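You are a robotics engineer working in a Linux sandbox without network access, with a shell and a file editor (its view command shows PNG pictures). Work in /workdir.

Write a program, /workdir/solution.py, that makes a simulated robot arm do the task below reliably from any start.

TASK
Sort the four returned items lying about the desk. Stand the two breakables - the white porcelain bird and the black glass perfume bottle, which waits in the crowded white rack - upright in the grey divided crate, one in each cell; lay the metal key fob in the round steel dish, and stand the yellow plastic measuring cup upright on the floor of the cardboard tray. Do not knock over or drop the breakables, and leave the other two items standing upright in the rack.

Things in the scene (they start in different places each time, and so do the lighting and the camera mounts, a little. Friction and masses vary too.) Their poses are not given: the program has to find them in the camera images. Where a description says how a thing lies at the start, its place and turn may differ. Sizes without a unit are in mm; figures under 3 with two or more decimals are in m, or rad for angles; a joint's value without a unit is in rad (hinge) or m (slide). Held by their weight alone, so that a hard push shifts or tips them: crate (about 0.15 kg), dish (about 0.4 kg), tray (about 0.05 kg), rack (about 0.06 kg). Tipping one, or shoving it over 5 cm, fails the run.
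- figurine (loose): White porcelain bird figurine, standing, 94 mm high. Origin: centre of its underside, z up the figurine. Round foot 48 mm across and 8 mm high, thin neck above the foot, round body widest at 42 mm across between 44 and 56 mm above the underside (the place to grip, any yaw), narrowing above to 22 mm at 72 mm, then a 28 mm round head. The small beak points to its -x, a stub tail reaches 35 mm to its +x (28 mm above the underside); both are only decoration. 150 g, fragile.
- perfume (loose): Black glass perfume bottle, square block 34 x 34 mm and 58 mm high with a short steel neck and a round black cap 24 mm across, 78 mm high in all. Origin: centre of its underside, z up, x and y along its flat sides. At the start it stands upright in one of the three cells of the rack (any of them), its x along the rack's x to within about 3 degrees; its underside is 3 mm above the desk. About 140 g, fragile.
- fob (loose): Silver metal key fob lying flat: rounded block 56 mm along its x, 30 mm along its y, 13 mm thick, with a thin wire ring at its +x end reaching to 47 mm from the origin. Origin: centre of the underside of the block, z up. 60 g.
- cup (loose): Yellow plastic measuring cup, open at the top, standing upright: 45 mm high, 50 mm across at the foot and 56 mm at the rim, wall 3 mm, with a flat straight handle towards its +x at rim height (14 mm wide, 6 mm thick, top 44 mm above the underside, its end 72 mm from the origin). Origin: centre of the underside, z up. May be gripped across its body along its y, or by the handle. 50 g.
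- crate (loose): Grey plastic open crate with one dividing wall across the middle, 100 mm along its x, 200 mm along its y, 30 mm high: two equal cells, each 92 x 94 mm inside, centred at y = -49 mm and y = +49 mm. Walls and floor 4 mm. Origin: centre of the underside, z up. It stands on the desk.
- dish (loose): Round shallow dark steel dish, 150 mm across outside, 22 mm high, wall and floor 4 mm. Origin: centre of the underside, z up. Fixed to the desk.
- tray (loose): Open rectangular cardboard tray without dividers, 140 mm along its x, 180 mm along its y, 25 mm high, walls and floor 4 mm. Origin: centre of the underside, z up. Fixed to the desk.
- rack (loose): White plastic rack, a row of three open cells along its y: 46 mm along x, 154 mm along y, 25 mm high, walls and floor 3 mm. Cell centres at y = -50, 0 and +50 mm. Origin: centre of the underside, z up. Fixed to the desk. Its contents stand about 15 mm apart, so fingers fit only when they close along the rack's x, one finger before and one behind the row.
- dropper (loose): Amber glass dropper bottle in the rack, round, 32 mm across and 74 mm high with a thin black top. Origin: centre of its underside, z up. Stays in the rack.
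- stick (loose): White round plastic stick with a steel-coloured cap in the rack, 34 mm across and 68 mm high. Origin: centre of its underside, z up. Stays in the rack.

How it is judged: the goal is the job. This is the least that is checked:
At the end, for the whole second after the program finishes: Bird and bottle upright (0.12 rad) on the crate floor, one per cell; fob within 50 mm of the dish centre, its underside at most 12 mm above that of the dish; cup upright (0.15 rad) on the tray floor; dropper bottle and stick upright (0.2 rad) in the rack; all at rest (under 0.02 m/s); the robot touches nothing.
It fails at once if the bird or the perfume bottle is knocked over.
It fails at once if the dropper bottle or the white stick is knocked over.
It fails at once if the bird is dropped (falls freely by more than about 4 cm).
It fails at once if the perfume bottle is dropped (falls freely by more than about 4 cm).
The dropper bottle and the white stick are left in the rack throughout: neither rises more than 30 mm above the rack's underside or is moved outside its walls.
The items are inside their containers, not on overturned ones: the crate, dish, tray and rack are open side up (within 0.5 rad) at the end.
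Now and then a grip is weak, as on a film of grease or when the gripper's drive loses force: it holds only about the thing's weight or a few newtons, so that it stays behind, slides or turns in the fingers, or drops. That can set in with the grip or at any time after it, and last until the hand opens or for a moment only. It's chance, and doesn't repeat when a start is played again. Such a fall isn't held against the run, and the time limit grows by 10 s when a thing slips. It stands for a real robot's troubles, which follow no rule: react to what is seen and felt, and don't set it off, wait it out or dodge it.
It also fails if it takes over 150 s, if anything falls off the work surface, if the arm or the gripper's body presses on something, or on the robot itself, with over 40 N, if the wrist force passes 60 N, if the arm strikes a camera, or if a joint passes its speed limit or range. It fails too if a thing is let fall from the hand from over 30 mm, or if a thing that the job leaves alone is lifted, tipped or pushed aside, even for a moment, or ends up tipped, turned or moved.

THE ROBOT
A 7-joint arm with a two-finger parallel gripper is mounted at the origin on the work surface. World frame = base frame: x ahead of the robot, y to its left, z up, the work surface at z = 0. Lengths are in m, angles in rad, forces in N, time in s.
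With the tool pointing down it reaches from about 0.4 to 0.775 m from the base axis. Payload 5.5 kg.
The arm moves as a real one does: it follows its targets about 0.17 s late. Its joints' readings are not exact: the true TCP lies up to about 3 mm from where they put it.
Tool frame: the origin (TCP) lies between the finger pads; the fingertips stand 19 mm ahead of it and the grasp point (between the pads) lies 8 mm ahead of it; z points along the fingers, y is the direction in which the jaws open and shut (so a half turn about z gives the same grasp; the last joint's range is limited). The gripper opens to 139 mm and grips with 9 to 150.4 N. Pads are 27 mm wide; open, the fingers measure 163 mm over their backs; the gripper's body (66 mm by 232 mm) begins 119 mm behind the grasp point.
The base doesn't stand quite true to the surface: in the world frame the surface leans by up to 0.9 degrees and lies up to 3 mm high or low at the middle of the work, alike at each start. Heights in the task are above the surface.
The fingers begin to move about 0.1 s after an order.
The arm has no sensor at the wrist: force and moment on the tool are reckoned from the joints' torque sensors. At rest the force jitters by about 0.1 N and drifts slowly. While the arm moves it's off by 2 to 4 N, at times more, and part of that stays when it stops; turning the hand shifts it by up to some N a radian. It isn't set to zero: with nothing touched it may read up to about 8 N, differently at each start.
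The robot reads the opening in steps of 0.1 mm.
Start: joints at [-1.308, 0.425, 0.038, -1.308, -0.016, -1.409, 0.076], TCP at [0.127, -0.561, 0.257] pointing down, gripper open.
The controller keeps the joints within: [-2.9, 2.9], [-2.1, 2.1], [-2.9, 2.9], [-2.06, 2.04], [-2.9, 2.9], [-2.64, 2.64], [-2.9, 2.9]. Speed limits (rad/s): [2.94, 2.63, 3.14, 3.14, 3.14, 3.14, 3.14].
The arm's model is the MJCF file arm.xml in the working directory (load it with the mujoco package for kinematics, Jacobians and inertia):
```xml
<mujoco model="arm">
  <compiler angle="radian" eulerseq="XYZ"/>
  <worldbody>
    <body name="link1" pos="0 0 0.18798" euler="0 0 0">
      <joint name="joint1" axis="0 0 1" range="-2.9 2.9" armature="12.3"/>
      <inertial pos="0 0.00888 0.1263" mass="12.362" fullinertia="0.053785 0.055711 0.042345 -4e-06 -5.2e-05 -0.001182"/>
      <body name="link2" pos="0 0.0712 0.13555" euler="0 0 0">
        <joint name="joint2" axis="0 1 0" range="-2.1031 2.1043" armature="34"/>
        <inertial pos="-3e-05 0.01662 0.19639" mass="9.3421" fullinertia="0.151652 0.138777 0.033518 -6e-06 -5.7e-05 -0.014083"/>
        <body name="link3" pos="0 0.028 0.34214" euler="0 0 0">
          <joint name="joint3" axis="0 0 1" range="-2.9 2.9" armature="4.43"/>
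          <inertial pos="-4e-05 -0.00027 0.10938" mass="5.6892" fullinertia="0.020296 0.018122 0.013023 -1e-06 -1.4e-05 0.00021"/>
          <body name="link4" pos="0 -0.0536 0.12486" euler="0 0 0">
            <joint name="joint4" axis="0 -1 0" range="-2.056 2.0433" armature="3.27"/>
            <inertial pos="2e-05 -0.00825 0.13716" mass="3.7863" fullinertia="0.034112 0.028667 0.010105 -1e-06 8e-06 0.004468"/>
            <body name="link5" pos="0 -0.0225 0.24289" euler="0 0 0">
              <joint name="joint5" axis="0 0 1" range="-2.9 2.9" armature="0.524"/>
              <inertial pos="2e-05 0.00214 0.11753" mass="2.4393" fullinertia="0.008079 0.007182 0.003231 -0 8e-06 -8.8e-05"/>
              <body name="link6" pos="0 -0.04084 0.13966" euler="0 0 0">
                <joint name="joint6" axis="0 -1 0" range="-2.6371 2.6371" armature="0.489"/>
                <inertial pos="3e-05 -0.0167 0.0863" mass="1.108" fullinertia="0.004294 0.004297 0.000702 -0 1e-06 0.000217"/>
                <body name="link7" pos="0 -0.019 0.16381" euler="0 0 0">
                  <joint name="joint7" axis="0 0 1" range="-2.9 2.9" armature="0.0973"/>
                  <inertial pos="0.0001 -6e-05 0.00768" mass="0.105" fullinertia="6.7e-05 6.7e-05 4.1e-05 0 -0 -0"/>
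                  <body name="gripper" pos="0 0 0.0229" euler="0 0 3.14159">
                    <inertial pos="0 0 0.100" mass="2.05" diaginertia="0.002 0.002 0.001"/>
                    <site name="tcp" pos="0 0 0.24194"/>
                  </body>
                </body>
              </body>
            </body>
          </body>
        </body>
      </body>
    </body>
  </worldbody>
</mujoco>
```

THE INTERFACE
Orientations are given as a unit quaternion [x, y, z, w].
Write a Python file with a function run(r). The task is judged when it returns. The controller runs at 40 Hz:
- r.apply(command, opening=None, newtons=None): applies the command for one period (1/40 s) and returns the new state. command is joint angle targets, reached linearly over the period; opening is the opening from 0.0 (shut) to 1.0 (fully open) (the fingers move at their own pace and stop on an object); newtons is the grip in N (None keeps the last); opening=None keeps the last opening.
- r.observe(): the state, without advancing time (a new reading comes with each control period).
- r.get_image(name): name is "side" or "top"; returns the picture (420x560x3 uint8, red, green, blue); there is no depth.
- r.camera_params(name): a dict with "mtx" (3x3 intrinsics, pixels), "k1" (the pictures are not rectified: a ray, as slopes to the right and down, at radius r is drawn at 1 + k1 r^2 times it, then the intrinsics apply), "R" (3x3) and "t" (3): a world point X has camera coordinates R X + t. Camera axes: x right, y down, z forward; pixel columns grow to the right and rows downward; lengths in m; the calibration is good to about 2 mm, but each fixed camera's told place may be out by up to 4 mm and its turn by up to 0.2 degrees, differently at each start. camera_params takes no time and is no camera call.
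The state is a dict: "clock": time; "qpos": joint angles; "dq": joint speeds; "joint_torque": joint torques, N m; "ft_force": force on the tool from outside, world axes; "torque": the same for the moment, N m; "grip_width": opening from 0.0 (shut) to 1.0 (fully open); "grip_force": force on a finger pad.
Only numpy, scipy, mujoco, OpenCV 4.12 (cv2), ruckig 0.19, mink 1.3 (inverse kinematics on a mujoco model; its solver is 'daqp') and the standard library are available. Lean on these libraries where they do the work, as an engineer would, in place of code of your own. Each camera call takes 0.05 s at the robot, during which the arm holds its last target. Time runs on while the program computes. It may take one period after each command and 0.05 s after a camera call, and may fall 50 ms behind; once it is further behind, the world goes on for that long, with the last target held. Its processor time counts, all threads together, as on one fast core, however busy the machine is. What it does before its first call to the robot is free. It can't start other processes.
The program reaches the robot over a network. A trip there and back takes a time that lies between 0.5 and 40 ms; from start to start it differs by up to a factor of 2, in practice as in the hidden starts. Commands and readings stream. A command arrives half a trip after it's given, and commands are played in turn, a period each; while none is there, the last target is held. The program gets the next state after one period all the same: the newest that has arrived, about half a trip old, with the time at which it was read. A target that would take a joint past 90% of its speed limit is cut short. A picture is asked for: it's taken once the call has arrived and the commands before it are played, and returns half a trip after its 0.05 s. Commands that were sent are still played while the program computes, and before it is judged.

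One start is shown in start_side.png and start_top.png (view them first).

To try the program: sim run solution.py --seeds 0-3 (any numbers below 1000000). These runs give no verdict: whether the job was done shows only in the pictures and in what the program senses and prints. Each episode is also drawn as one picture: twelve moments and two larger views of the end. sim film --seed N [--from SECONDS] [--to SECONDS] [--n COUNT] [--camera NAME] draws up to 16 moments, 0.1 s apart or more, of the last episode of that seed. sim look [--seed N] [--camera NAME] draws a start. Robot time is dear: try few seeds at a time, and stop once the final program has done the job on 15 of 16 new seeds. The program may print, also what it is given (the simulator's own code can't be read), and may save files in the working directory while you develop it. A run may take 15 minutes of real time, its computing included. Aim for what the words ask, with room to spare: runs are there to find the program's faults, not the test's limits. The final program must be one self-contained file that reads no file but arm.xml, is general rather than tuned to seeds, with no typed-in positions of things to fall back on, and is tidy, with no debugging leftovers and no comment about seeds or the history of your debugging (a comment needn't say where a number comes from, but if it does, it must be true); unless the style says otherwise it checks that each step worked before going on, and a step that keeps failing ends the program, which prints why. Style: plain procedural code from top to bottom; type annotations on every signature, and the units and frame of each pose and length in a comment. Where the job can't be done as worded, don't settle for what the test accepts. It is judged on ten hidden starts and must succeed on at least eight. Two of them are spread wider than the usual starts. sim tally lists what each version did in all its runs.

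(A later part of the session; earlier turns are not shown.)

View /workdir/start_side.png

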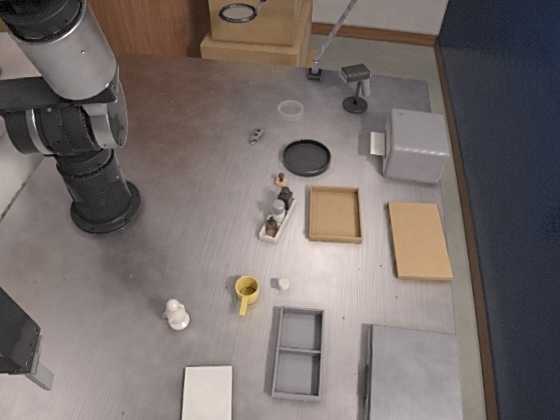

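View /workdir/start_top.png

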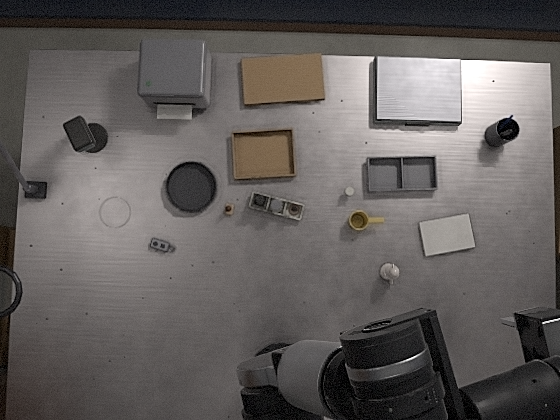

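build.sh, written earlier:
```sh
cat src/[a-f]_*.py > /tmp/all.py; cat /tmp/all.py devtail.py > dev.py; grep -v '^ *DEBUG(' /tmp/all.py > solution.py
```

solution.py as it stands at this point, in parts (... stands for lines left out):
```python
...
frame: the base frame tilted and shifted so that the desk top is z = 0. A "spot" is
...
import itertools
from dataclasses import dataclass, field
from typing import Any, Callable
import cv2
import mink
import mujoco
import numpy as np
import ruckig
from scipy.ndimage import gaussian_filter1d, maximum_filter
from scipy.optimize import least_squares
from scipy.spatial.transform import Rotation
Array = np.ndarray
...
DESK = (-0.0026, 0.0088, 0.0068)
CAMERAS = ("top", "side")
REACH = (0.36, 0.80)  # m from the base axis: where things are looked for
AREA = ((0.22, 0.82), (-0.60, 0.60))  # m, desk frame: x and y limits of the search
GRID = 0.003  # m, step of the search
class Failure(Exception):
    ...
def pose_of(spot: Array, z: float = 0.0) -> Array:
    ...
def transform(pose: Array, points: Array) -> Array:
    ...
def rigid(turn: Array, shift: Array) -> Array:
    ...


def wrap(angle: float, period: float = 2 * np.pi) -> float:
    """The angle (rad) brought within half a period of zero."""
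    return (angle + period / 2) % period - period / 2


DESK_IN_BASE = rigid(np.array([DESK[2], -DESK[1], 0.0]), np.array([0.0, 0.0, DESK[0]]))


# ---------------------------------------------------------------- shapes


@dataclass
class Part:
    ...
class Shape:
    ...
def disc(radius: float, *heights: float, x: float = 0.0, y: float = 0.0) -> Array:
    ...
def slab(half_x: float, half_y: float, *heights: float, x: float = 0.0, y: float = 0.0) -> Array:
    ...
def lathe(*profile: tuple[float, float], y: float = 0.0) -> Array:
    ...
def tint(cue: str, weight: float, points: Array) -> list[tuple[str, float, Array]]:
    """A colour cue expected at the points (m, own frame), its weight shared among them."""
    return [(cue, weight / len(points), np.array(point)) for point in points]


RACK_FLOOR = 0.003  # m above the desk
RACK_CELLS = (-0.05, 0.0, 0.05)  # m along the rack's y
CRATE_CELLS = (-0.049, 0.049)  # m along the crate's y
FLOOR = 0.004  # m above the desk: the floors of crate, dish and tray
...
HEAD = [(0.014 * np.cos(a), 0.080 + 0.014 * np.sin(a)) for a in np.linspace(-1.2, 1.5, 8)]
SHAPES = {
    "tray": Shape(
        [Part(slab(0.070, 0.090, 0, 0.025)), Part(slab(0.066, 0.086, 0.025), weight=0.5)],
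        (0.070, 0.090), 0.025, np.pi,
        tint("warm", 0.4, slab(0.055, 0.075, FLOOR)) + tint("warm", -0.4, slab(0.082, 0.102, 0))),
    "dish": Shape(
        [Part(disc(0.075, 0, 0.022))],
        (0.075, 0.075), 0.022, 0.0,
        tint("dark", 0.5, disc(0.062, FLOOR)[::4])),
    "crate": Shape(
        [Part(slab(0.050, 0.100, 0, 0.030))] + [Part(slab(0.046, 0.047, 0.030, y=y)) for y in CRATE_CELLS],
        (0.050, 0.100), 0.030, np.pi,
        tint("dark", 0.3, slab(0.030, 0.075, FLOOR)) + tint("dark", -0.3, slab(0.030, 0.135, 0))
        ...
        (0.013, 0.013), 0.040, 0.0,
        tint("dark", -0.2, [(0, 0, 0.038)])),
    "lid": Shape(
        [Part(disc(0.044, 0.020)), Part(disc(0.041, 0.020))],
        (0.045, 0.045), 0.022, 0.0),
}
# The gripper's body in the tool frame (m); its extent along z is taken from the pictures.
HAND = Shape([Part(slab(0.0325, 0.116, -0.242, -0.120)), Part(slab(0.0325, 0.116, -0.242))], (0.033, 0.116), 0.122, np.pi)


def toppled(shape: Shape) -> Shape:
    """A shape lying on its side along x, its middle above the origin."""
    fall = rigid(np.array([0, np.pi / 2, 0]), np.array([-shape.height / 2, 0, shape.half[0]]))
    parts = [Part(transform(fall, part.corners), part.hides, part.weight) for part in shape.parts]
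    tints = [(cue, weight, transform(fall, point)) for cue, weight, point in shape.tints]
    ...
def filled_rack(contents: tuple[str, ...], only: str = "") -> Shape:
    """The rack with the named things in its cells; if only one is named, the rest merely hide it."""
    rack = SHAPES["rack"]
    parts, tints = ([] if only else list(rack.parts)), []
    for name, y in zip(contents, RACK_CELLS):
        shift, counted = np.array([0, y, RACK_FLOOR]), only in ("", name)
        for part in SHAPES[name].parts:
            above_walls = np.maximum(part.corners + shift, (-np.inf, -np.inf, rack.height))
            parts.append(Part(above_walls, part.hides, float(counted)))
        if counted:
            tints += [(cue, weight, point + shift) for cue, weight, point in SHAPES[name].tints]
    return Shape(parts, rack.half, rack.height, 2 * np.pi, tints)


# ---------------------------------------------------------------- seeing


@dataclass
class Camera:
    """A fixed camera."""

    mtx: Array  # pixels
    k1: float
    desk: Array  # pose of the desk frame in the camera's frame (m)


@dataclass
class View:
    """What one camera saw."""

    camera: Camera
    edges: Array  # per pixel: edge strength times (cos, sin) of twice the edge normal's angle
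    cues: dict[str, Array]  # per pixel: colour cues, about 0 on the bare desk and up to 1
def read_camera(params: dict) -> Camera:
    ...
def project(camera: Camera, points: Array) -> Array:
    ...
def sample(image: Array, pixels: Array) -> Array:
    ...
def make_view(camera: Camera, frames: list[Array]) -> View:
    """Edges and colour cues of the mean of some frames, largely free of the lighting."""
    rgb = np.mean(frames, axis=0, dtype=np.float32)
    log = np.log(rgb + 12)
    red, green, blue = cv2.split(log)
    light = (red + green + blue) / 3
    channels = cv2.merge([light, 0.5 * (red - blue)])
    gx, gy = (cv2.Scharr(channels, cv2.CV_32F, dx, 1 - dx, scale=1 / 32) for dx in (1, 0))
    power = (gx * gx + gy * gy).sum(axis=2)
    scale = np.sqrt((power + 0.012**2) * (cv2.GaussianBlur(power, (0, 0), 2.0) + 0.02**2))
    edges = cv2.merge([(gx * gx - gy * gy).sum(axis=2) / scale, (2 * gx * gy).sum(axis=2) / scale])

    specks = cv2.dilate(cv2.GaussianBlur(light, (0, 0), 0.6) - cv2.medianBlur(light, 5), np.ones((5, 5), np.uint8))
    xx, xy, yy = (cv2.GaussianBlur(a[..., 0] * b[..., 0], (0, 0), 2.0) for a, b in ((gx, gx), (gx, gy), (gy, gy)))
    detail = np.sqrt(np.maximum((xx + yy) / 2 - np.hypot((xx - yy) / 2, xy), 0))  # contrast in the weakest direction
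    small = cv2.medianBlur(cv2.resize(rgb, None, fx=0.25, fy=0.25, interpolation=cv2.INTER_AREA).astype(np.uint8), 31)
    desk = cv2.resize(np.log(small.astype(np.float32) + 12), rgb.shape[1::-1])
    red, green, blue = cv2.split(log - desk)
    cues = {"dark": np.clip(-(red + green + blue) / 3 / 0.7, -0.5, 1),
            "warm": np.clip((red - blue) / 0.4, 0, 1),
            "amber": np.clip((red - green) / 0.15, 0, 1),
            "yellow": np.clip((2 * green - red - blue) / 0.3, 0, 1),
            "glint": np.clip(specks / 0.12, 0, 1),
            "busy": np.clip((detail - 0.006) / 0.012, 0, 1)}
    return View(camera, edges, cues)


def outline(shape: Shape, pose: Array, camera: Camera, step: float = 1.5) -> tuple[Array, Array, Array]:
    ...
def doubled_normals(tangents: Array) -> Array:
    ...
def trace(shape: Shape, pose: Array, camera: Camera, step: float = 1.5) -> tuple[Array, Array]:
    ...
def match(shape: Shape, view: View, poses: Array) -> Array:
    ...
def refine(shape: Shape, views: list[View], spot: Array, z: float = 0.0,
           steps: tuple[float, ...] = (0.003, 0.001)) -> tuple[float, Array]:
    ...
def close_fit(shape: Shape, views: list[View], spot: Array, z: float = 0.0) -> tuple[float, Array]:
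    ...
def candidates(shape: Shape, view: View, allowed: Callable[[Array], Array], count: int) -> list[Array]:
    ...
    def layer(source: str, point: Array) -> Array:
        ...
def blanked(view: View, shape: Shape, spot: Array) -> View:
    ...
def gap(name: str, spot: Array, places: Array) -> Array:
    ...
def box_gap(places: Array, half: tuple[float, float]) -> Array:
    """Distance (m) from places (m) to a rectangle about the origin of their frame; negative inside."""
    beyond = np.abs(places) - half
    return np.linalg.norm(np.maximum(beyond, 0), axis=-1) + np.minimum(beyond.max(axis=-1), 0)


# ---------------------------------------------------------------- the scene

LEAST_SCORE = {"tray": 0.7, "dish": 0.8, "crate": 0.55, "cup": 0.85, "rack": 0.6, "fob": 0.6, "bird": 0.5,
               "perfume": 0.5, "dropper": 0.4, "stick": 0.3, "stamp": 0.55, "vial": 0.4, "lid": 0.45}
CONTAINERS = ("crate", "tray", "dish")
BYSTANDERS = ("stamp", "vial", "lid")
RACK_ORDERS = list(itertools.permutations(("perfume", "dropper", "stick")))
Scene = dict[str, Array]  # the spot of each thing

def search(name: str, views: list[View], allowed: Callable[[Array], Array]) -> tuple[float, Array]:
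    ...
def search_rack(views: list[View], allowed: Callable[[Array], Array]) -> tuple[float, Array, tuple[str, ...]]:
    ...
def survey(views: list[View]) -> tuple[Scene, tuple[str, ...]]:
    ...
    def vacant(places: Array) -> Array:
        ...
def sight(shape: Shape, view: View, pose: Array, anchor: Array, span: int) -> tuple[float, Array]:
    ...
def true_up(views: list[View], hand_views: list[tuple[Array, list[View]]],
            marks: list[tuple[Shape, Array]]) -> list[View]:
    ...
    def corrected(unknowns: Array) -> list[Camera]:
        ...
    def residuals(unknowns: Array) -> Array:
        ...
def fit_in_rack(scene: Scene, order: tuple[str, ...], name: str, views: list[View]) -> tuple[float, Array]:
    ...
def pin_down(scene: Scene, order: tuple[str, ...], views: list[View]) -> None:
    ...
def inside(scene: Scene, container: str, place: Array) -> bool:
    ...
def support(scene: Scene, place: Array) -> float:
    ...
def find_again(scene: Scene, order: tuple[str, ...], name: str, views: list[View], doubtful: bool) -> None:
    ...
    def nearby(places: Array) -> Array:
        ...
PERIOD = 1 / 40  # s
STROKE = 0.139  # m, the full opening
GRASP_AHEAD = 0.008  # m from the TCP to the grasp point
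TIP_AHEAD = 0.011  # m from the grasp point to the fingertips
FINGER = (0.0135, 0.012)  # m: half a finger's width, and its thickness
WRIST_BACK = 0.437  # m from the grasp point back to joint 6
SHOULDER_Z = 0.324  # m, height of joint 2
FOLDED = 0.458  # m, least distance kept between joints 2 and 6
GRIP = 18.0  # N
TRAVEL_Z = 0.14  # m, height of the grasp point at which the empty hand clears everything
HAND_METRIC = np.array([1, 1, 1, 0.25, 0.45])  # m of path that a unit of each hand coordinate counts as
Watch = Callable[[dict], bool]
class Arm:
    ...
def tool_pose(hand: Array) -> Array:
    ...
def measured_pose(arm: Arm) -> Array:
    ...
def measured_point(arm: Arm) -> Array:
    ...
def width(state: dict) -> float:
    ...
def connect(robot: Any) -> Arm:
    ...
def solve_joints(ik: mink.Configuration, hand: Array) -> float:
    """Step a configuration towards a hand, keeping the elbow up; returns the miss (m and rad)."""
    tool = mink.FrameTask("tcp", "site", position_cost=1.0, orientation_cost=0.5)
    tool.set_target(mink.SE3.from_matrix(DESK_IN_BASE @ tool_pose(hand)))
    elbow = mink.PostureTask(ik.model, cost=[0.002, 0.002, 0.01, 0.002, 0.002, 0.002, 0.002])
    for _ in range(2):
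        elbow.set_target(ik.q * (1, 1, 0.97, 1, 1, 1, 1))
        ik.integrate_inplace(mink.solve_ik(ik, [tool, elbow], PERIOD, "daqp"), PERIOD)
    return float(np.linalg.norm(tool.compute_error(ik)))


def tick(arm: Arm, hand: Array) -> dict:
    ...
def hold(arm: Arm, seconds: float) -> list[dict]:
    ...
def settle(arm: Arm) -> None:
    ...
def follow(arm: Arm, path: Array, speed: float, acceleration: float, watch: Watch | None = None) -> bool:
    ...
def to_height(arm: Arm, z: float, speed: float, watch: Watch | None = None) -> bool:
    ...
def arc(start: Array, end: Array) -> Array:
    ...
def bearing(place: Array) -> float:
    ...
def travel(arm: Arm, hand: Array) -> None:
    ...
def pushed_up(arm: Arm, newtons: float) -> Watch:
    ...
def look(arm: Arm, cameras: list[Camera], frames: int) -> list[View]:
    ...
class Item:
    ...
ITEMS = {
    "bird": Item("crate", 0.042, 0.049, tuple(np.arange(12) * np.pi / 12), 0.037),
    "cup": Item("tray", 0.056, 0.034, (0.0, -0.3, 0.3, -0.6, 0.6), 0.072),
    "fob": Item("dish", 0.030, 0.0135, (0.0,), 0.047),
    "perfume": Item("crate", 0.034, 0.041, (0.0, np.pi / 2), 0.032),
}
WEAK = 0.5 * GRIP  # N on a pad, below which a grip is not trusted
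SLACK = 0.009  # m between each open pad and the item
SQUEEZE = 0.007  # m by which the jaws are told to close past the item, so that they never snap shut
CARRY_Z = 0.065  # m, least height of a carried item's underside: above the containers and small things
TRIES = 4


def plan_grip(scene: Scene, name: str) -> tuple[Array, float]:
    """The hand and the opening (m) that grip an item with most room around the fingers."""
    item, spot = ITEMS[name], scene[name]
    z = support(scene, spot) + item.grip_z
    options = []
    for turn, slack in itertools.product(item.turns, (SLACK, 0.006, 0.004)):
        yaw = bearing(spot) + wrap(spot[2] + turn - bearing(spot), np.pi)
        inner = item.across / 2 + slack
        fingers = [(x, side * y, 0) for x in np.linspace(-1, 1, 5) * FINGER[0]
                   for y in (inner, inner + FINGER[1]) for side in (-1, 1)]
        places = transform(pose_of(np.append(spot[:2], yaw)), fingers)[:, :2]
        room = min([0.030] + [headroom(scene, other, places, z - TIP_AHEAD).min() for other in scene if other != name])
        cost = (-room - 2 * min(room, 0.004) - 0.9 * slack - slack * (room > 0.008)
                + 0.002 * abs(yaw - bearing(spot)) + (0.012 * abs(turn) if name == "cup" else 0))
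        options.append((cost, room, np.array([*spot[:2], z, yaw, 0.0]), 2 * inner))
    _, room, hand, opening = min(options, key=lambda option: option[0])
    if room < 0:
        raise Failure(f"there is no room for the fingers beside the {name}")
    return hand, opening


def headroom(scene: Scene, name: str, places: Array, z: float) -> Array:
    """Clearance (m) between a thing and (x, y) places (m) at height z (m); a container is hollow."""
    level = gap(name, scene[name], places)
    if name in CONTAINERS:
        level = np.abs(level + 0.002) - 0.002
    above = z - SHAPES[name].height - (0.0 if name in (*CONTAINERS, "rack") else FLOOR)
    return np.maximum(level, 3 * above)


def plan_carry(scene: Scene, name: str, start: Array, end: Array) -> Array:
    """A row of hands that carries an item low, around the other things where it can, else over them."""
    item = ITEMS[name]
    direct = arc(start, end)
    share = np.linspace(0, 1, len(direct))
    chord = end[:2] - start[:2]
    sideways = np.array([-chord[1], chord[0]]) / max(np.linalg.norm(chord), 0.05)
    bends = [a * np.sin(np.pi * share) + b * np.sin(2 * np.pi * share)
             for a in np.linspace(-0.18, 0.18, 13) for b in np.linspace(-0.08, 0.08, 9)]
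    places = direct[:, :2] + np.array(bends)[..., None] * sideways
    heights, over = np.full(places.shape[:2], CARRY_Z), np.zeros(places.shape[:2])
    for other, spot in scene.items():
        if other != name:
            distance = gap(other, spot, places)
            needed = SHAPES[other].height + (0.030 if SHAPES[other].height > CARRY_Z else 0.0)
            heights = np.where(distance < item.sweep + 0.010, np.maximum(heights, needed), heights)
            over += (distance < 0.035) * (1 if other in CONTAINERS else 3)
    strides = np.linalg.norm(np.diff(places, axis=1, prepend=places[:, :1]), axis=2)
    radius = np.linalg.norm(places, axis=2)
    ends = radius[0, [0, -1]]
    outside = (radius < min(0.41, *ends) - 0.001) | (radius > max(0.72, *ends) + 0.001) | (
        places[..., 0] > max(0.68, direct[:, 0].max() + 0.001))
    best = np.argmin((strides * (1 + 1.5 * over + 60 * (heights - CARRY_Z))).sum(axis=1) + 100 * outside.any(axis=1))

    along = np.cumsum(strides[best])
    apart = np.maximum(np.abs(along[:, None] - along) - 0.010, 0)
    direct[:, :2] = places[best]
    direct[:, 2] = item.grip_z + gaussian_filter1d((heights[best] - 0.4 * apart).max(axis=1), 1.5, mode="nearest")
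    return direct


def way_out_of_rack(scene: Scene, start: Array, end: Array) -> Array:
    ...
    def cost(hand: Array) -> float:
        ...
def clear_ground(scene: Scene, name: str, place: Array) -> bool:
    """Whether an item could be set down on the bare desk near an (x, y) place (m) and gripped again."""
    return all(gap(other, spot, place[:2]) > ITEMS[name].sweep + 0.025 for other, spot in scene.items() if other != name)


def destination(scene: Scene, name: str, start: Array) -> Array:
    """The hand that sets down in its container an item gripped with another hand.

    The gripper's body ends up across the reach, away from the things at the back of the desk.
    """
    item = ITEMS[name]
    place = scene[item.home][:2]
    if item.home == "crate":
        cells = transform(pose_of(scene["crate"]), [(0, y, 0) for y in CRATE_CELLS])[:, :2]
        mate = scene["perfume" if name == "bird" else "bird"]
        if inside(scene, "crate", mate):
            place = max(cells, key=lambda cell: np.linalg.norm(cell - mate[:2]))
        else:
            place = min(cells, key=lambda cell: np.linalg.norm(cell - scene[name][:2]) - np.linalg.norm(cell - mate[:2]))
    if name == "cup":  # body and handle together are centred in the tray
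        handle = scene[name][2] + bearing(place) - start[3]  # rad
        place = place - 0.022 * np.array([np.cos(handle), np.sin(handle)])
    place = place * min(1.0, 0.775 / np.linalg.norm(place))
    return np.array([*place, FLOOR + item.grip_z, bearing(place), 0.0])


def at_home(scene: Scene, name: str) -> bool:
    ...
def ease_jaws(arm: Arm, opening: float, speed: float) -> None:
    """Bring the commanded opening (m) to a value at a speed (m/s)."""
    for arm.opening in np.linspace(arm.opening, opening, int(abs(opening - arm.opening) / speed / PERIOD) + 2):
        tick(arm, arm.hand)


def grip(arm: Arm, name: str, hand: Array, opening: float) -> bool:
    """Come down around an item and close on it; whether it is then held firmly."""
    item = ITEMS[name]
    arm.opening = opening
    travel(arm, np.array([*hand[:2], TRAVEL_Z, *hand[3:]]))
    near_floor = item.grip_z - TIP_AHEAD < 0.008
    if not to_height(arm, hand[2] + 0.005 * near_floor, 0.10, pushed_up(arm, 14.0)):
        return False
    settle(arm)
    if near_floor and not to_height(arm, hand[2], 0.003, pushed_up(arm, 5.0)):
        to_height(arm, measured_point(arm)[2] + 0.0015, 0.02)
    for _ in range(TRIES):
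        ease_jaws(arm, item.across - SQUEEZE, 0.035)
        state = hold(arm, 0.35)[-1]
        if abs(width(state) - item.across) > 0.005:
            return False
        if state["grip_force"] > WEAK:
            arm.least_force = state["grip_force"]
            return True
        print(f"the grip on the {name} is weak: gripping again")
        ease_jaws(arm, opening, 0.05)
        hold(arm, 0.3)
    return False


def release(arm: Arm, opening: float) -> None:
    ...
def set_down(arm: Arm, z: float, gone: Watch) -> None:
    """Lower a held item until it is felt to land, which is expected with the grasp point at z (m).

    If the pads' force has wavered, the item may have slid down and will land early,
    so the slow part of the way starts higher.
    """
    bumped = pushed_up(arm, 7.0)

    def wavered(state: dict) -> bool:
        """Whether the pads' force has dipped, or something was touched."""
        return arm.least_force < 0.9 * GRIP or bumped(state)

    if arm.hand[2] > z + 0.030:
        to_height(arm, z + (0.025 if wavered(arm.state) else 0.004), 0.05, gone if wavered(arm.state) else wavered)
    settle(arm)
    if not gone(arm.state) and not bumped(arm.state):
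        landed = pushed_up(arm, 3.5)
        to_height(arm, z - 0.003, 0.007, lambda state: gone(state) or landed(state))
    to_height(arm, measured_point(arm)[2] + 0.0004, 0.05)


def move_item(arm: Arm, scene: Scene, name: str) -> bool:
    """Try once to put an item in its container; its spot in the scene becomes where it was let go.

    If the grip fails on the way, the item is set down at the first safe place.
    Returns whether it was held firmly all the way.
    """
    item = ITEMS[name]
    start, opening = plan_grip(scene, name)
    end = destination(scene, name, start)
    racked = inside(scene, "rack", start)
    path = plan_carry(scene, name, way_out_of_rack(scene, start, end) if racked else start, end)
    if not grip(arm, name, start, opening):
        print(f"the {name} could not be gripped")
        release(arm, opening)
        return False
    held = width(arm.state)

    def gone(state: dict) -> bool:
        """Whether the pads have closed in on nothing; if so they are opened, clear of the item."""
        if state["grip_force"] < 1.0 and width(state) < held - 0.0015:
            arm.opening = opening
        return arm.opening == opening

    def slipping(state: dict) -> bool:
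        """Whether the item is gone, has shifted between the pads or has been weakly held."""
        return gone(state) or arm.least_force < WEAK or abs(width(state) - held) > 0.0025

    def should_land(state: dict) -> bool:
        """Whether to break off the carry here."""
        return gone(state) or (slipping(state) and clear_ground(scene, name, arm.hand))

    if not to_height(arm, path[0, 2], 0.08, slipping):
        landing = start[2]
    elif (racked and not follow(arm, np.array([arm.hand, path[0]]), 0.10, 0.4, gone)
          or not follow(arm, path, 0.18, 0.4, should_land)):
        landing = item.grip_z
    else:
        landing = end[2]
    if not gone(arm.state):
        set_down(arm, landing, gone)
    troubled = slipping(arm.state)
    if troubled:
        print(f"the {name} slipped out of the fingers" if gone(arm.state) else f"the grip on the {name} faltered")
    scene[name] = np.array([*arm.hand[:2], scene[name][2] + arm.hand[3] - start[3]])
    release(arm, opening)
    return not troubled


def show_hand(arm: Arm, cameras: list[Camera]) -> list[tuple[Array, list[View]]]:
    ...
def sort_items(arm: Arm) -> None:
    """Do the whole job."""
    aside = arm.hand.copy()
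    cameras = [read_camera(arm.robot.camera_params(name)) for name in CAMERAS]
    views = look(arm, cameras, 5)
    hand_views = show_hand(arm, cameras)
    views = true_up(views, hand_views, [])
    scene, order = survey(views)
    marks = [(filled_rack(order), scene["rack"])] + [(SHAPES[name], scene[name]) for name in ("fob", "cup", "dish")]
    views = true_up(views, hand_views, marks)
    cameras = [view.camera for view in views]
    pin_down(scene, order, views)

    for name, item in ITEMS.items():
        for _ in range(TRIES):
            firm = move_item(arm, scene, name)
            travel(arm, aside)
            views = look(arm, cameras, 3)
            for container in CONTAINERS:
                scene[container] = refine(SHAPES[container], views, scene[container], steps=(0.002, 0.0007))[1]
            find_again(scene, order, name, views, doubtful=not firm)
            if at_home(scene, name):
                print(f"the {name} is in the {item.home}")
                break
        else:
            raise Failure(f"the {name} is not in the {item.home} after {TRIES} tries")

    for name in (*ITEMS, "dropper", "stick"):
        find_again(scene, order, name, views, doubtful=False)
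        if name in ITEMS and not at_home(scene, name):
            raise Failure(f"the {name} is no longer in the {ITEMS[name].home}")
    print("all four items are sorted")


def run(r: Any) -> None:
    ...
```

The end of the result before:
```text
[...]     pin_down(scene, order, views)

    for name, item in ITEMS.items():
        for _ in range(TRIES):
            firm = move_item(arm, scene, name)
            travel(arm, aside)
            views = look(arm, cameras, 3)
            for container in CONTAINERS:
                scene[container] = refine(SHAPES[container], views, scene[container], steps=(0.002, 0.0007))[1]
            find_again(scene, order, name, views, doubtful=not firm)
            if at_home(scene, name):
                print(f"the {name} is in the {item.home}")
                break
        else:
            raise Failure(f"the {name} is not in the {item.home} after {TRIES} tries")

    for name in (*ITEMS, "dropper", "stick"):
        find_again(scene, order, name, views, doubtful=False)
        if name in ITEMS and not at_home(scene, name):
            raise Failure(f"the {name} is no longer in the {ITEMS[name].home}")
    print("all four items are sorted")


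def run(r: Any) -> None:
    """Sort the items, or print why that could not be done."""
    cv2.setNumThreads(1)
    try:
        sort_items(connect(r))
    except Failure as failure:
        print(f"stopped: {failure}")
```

```bash
cd /workdir; python - <<'E'
import re
def sub(f,a,b):
    s=open(f).read(); assert s.count(a)==1,(f,a); open(f,'w').write(s.replace(a,b))
def cut(f,name):
    s=open(f).read(); m=re.search(r'^def %s\(.*?\n\n\n'%name,s,re.S|re.M); open(f,'w').write(s.replace(m.group(0),'')); return m.group(0)
sub('src/a_head.py','DESK_IN_BASE =',cut('src/e_arm.py','bearing')+cut('src/c_vision.py','box_gap')+'DESK_IN_BASE =')
f='src/f_job.py'
h=cut(f,'headroom'); sub(f,'def plan_grip(',h+'def plan_grip(')
sub(f,'''    for arm.opening in np.linspace(arm.opening, opening, int(abs(opening - arm.opening) / speed / PERIOD) + 2):
''','''    for between in np.linspace(arm.opening, opening, int(abs(opening - arm.opening) / speed / PERIOD) + 2):
        arm.opening = between
''')
sub(f,"pushed_up(arm, 3.5)","pushed_up(arm, 5.0)")
sub(f,"z - 0.003, 0.007","z - 0.002, 0.007")
sub(f,'''        to_height(arm, z + (0.025 if wavered(arm.state) else 0.004), 0.05, gone if wavered(arm.state) else wavered)
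''','''        if wavered(arm.state):
            to_height(arm, z + 0.025, 0.05, lambda state: gone(state) or bumped(state))
        else:
            to_height(arm, z + 0.004, 0.05, wavered)
''')
sub(f,'''    if not to_height(arm, path[0, 2], 0.08, slipping):
        landing = start[2]
    elif (racked and not follow(arm, np.array([arm.hand, path[0]]), 0.10, 0.4, gone)
          or not follow(arm, path, 0.18, 0.4, should_land)):
        landing = item.grip_z
    else:
        landing = end[2]
''','''    landing = start[2]  # m, height of the grasp point at which the item will touch down
    if to_height(arm, path[0, 2], 0.08, slipping):
        if racked:
            follow(arm, np.array([arm.hand, path[0]]), 0.10, 0.4, gone)
        arrived = not gone(arm.state) and follow(arm, path, 0.18, 0.4, should_land)
        landing = end[2] if arrived else item.grip_z
''')
sub(f,'''    return all(gap(other, spot, place[:2]) > ITEMS[name].sweep + 0.025 for other, spot in scene.items() if other != name)''','''    needed = ITEMS[name].sweep + 0.025  # m
    return all(gap(other, spot, place[:2]) > needed for other, spot in scene.items() if other != name)''')
sub(f,'''        else:
            place = min(cells, key=lambda cell: np.linalg.norm(cell - scene[name][:2]) - np.linalg.norm(cell - mate[:2]))''','''        else:  # the cell that spares the mate a way past this item
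            place = min(cells, key=lambda cell: np.linalg.norm(cell - start[:2]) - np.linalg.norm(cell - mate[:2]))''')
sub(f,"the cell that spares the mate a way past this item","the cell that makes the two items' ways shortest")
sub(f,'''        cost = (-room''','''        # Room counts most, then a wide opening, then little turning of the wrist.
        cost = (-room''')
sub(f,'''    bends = [a *''','''    # The ways tried are the direct one, bent sideways by half and whole sine waves (m).
    bends = [a *''')
sub(f,'''    outside = (radius''','''    # Ways are kept within easy reach and off the back of the desk, where tall things stand (m).
    outside = (radius''')
sub(f,'''    along = np.cumsum(strides[best])''','''    # The heights needed along the best way are joined by gentle ramps.
    along = np.cumsum(strides[best])''')
sub(f,'''    """Clearance (m) between a thing and (x, y) places (m) at height z (m); a container is hollow."""''','''    """Room (m) between a thing and (x, y) places (m) at height z (m).

    A container is hollow. Room above counts threefold, as heights are known best.
    """''')
sub(f,"    aside = arm.hand.copy()\n","    aside = arm.hand.copy()  # the starting hand, which is out of both cameras' way\n")
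sub(f,"    place = place * min(1.0, 0.775 / np.linalg.norm(place))\n","    place = place * min(1.0, 0.775 / np.linalg.norm(place))  # m, kept within reach\n")
sub('src/b_shapes.py','''HAND = Shape([Part(slab(0.0325, 0.116, -0.242, -0.120)), Part(slab(0.0325, 0.116, -0.242))], (0.033''','''HAND = Shape([Part(slab(0.0325, 0.116, -0.242, -0.120)), Part(slab(0.0325, 0.116, -0.242))],
             (0.033''')
sub('src/b_shapes.py',"A colour cue expected","A cue expected")
sub('src/c_vision.py',"colour cues, about 0 on the bare desk and up to 1","cues of colour and texture, about 0 on the bare desk and up to 1")
sub('src/c_vision.py',"Edges and colour cues","Edges and cues")
sub('src/d_scene.py',"LEAST_SCORE = {","# The match below which a thing counts as not seen.\nLEAST_SCORE = {")
sub('src/e_arm.py','''    elbow = mink.PostureTask''','''    # The spare joint is settled by drawing joint 3 gently towards zero.
    elbow = mink.PostureTask''')
E
sh build.sh; awk 'length>120{print FNR}' solution.py; grep -n DEBUG solution.py; wc -l solution.py; sim run solution.py --seeds 200-207 | grep -vE "is in the|printed"
```

```text
1091 solution.py
seed 200: ran (82.06 s, 2.08 s of it while the program computed)
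  peaks (forces smoothed over 0.04 s; joint_speed as a share of its limit): {'wrist_N': 18.76, 'joint_speed': 0.58}
    all four items are sorted
seed 201: ran (80.26 s, 2.26 s of it while the program computed)
  peaks (forces smoothed over 0.04 s; joint_speed as a share of its limit): {'wrist_N': 17.34, 'joint_speed': 0.47}
    all four items are sorted
seed 202: ran (87.22 s, 1.77 s of it while the program computed)
  peaks (forces smoothed over 0.04 s; joint_speed as a share of its limit): {'wrist_N': 20.73, 'joint_speed': 0.47}
    all four items are sorted
seed 203: ran (87.68 s, 1.89 s of it while the program computed)
  peaks (forces smoothed over 0.04 s; joint_speed as a share of its limit): {'wrist_N': 17.37, 'joint_speed': 0.59}
    the grip on the cup is weak: gripping again
    all four items are sorted
seed 204: ran (80.86 s, 2.06 s of it while the program computed)
  peaks (forces smoothed over 0.04 s; joint_speed as a share of its limit): {'wrist_N': 21.21, 'joint_speed': 0.47}
    all four items are sorted
seed 205: ran (82.05 s, 1.99 s of it while the program computed)
  peaks (forces smoothed over 0.04 s; joint_speed as a share of its limit): {'wrist_N': 17.1, 'joint_speed': 0.52}
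    all four items are sorted
seed 206: ran (89.65 s, 2.07 s of it while the program computed)
  peaks (forces smoothed over 0.04 s; joint_speed as a share of its limit): {'wrist_N': 17.94, 'joint_speed': 0.47}
    all four items are sorted
seed 207: ran (102.37 s, 2.43 s of it while the program computed)
  peaks (forces smoothed over 0.04 s; joint_speed as a share of its limit): {'wrist_N': 26.07, 'joint_speed': 0.49}
    the grip on the perfume faltered
    all four items are sorted
seed 200 drawn, picture: /workdir/pics/film_54_200.png
seed 201 drawn, picture: /workdir/pics/film_54_201.png
seed 202 drawn, picture: /workdir/pics/film_54_202.png
seed 203 drawn, picture: /workdir/pics/film_54_203.png
seed 204 drawn, picture: /workdir/pics/film_54_204.png
seed 205 drawn, picture: /workdir/pics/film_54_205.png
seed 206 drawn, picture: /workdir/pics/film_54_206.png
seed 207 drawn, picture: /workdir/pics/film_54_207.png
8 run
```

```bash
cd /workdir; sim run solution.py --seeds 208-215 | grep -vE "is in the|printed|drawn"; python - <<'E'
import cv2,glob,numpy as np
for k in (0,1):
    o=[]
    for s in range(200+8*k,208+8*k):
        im=cv2.imread(sorted(glob.glob(f'pics/film_*_{s}.png'))[-1])[675:]
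        a=np.hstack([im[90:330,80:520],cv2.resize(im[60:450,800:1080],(172,240))]) if 0 else np.hstack([cv2.resize(im[100:320,80:520],(660,330)),cv2.resize(im[70:450,800:1060],(290,330),interpolation=cv2.INTER_CUBIC)])
        a=(255*(a/255)**.75).astype(np.uint8); cv2.putText(a,str(s),(4,18),0,.6,(0,255,255),2); o.append(a)
    cv2.imwrite(f'pics/fin{k}.png',np.vstack([np.hstack(o[i:i+2]) for i in range(0,8,2)]))
E
grep -E '^(def|class) ' solution.py | cut -d'(' -f1 | sort | uniq -d; sim tally solution.py
```

View /workdir/pics/fin0.png

View /workdir/pics/fin1.png

```text
seed 208: ran (85.88 s, 3.23 s of it while the program computed)
  peaks (forces smoothed over 0.04 s; joint_speed as a share of its limit): {'wrist_N': 21.41, 'joint_speed': 0.47}
    all four items are sorted
seed 209: ran (86.69 s, 2.19 s of it while the program computed)
  peaks (forces smoothed over 0.04 s; joint_speed as a share of its limit): {'wrist_N': 17.07, 'joint_speed': 0.47}
    all four items are sorted
seed 210: ran (85.28 s, 2.17 s of it while the program computed)
  peaks (forces smoothed over 0.04 s; joint_speed as a share of its limit): {'wrist_N': 17.75, 'joint_speed': 0.47}
    all four items are sorted
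seed 211: ran (86.53 s, 2.22 s of it while the program computed)
  peaks (forces smoothed over 0.04 s; joint_speed as a share of its limit): {'wrist_N': 16.13, 'joint_speed': 0.47}
    all four items are sorted
seed 212: ran (84.56 s, 2.09 s of it while the program computed)
  peaks (forces smoothed over 0.04 s; joint_speed as a share of its limit): {'wrist_N': 16.83, 'joint_speed': 0.48}
    all four items are sorted
seed 213: ran (103.88 s, 3.13 s of it while the program computed)
  peaks (forces smoothed over 0.04 s; joint_speed as a share of its limit): {'wrist_N': 21.91, 'joint_speed': 0.6}
    the grip on the bird faltered
    the grip on the cup faltered
    all four items are sorted
seed 214: ran (84.47 s, 2.45 s of it while the program computed)
  peaks (forces smoothed over 0.04 s; joint_speed as a share of its limit): {'wrist_N': 17.97, 'joint_speed': 0.47}
    the grip on the cup faltered
    all four items are sorted
seed 215: ran (85.08 s, 1.94 s of it while the program computed)
  peaks (forces smoothed over 0.04 s; joint_speed as a share of its limit): {'wrist_N': 16.04, 'joint_speed': 0.47}
    all four items are sorted
8 run
version 1, capture.py: 28 runs, on seeds 0-27; peak wrist force 0 N, highest fall 0 mm, largest shift of a thing to be left alone 0 mm
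version 2, probe1.py: 1 runs, on seeds 0; peak wrist force 80 N, highest fall 0 mm, largest shift of a thing to be left alone 0 mm
version 3, probe1.py: 1 runs, on seeds 0; peak wrist force 65 N, highest fall 0 mm, largest shift of a thing to be left alone 0 mm
version 4, probe2.py: 1 runs, on seeds 0; peak wrist force 10 N, highest fall 0 mm, largest shift of a thing to be left alone 0 mm
version 5, dev.py: 3 runs, on seeds 0-2; peak wrist force 21 N, highest fall 0 mm, largest shift of a thing to be left alone 0 mm
version 6, dev.py: 10 runs, on seeds 100-109; peak wrist force 18 N, highest fall 0 mm, largest shift of a thing to be left alone 0 mm
version 7, inject.py: 2 runs, on seeds 100-101; peak wrist force 63 N, highest fall 48 mm, largest shift of a thing to be left alone 0 mm
version 8, solution.py as it stands: 16 runs, on seeds 200-215; peak wrist force 26 N, highest fall 0 mm, largest shift of a thing to be left alone 0 mm
```

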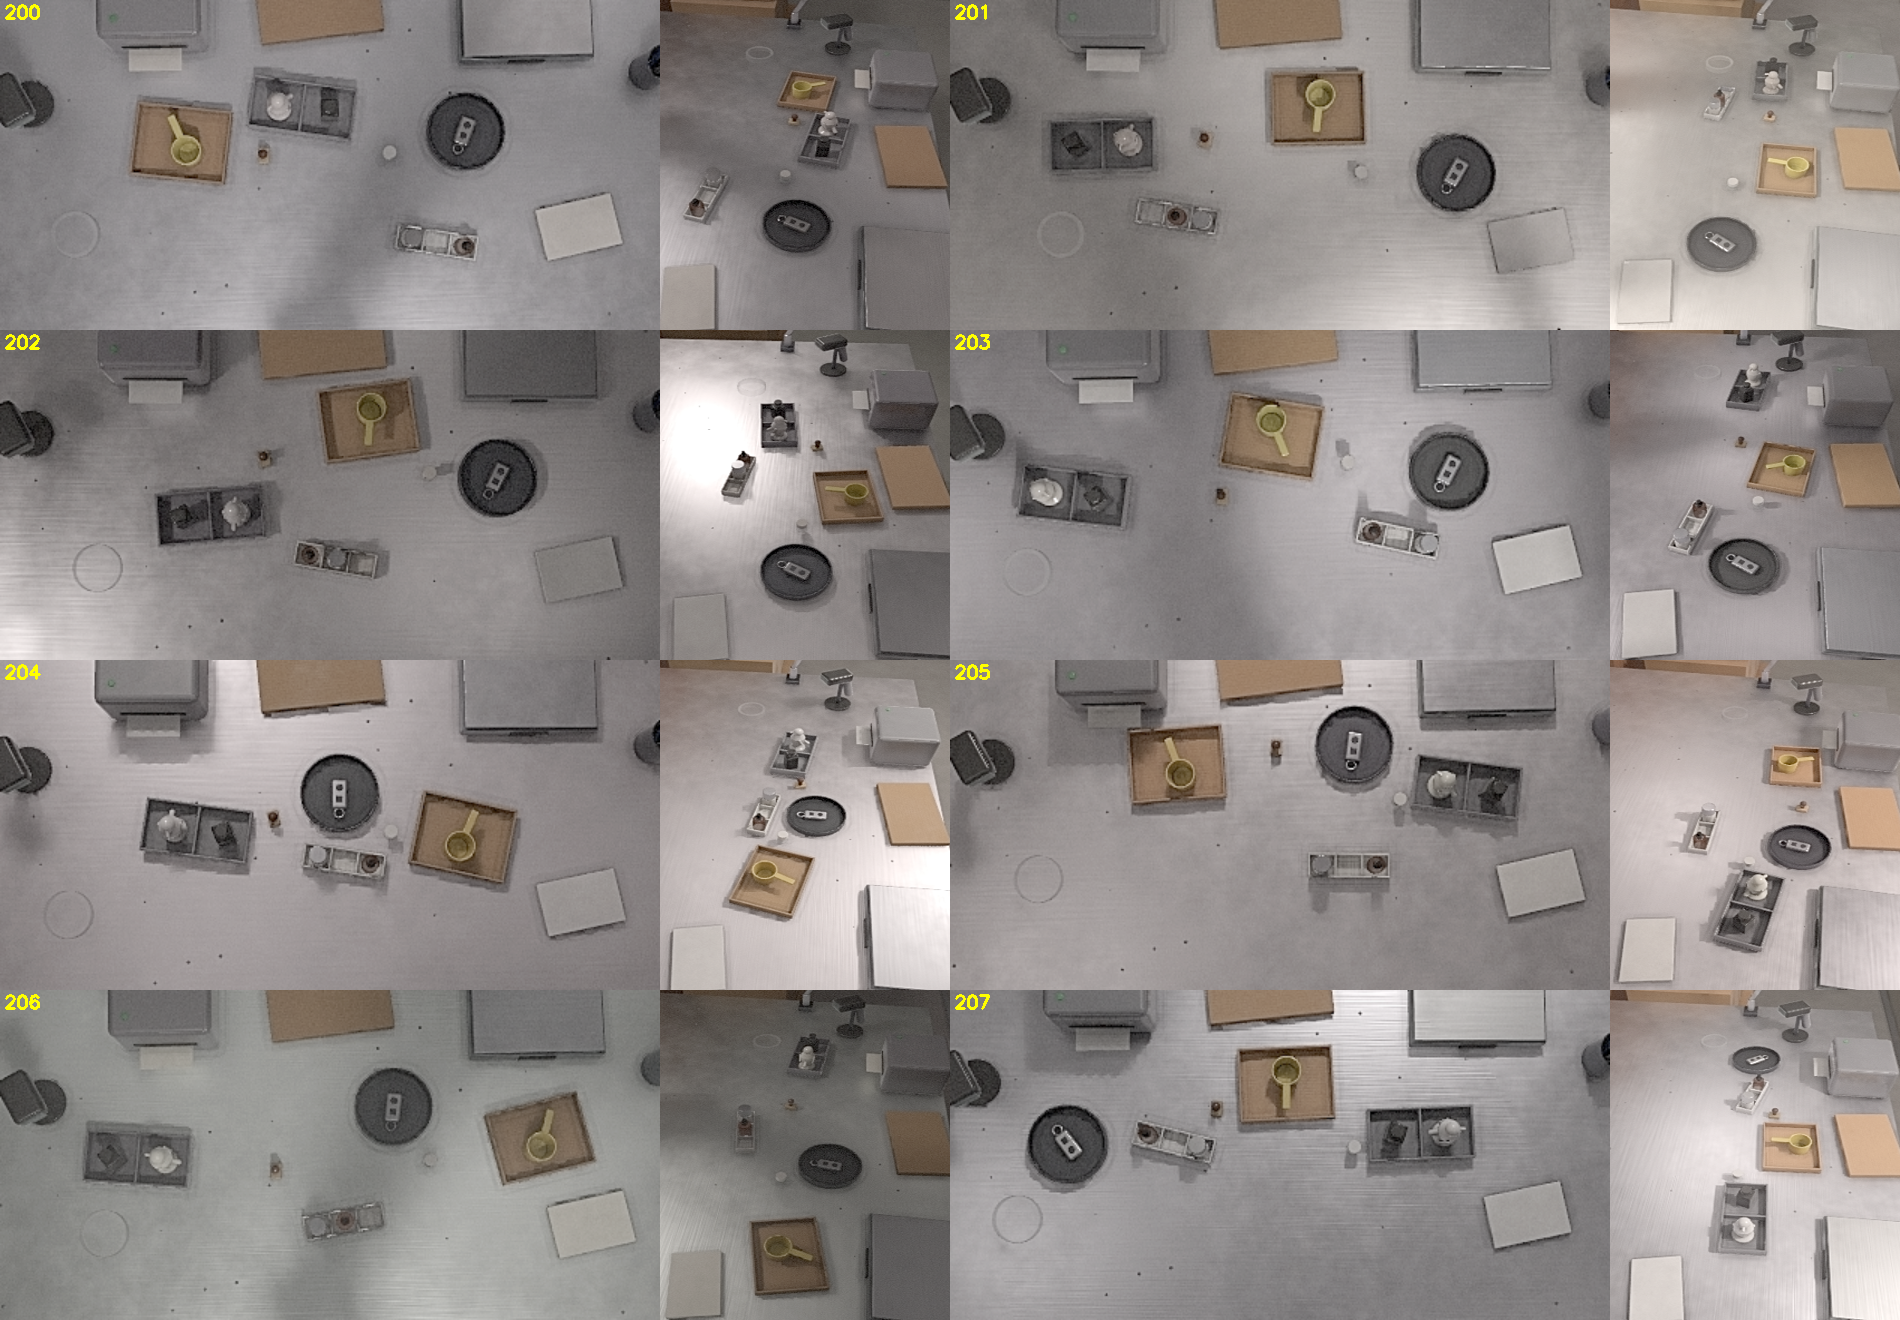

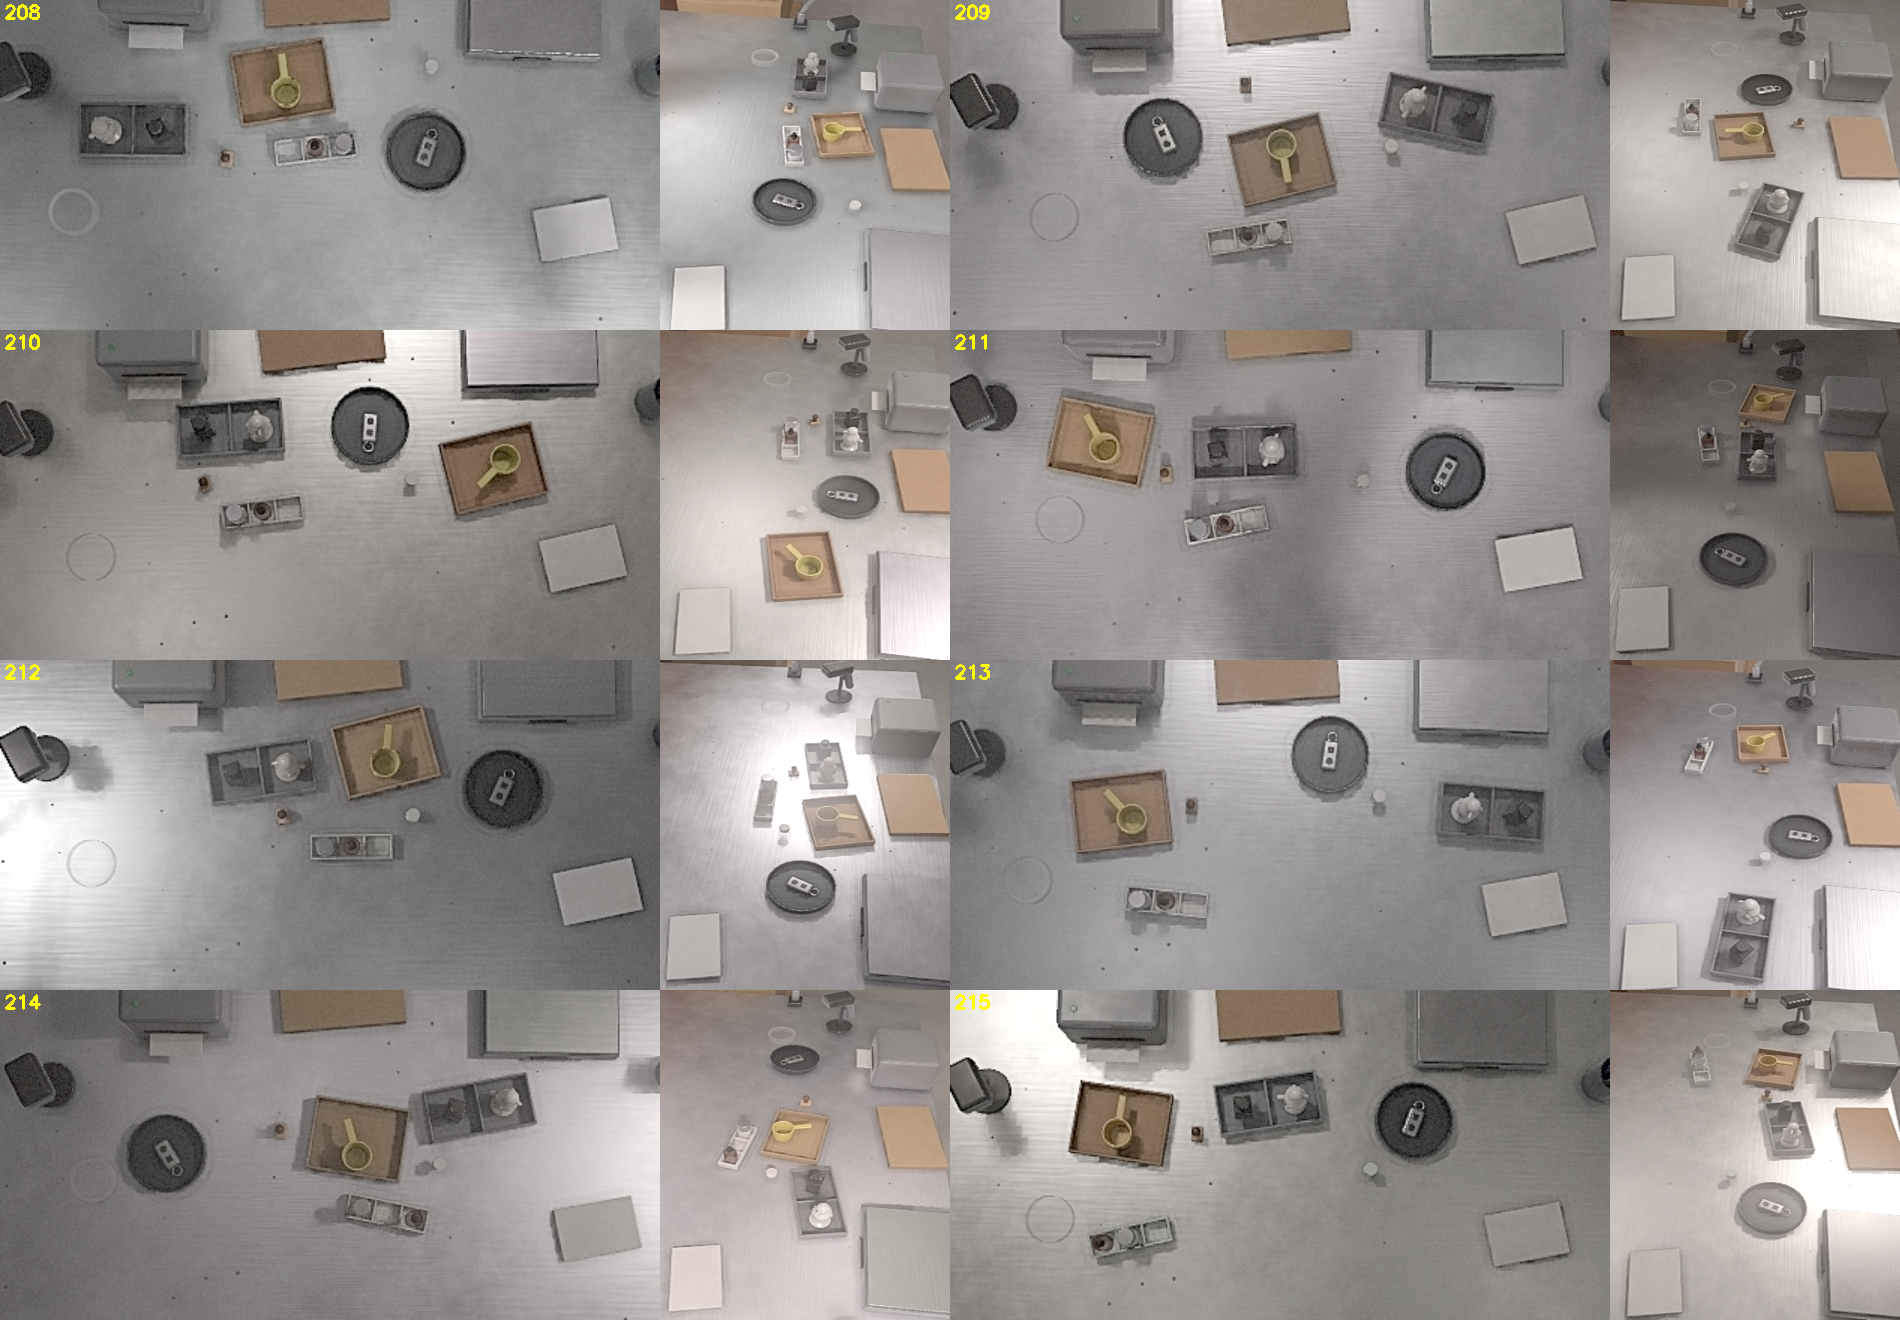

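```bash
cd /workdir; sim film --seed 214 --from 33 --to 45 --n 12; python - <<'E'
import cv2,glob,numpy as np
im=cv2.imread(sorted(glob.glob('pics/film_*_214.png'))[-1]); e=im[675:]
Z=lambda a:cv2.resize((255*(a/255)**.75).astype(np.uint8),(600,600),interpolation=cv2.INTER_CUBIC)
cv2.imwrite('pics/z.png',np.hstack([Z(im[70:190,110:230]),Z(e[140:380,820:1060]),Z(e[130:290,250:410])]))
E
```

View /workdir/pics/z.png

```text
picture: /workdir/pics/part_1_214.png
```

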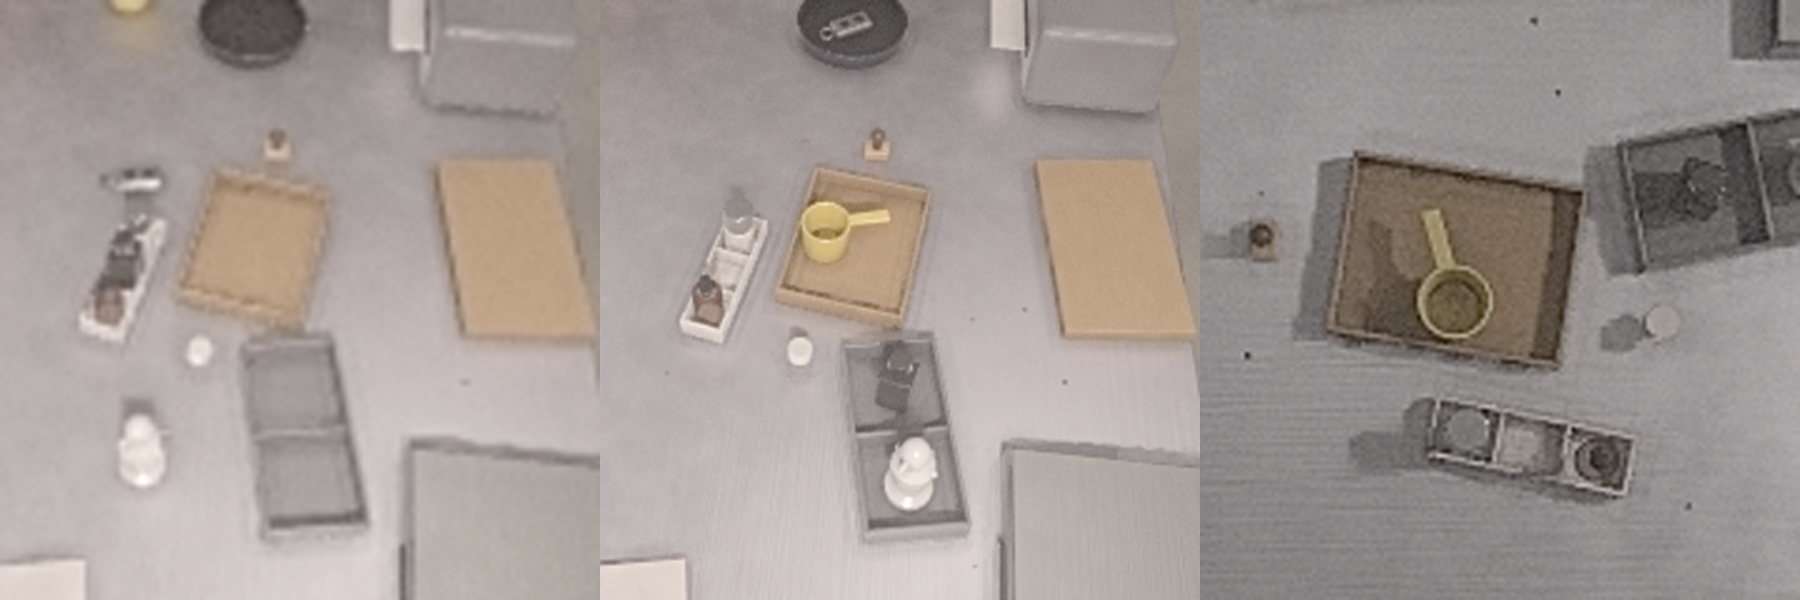

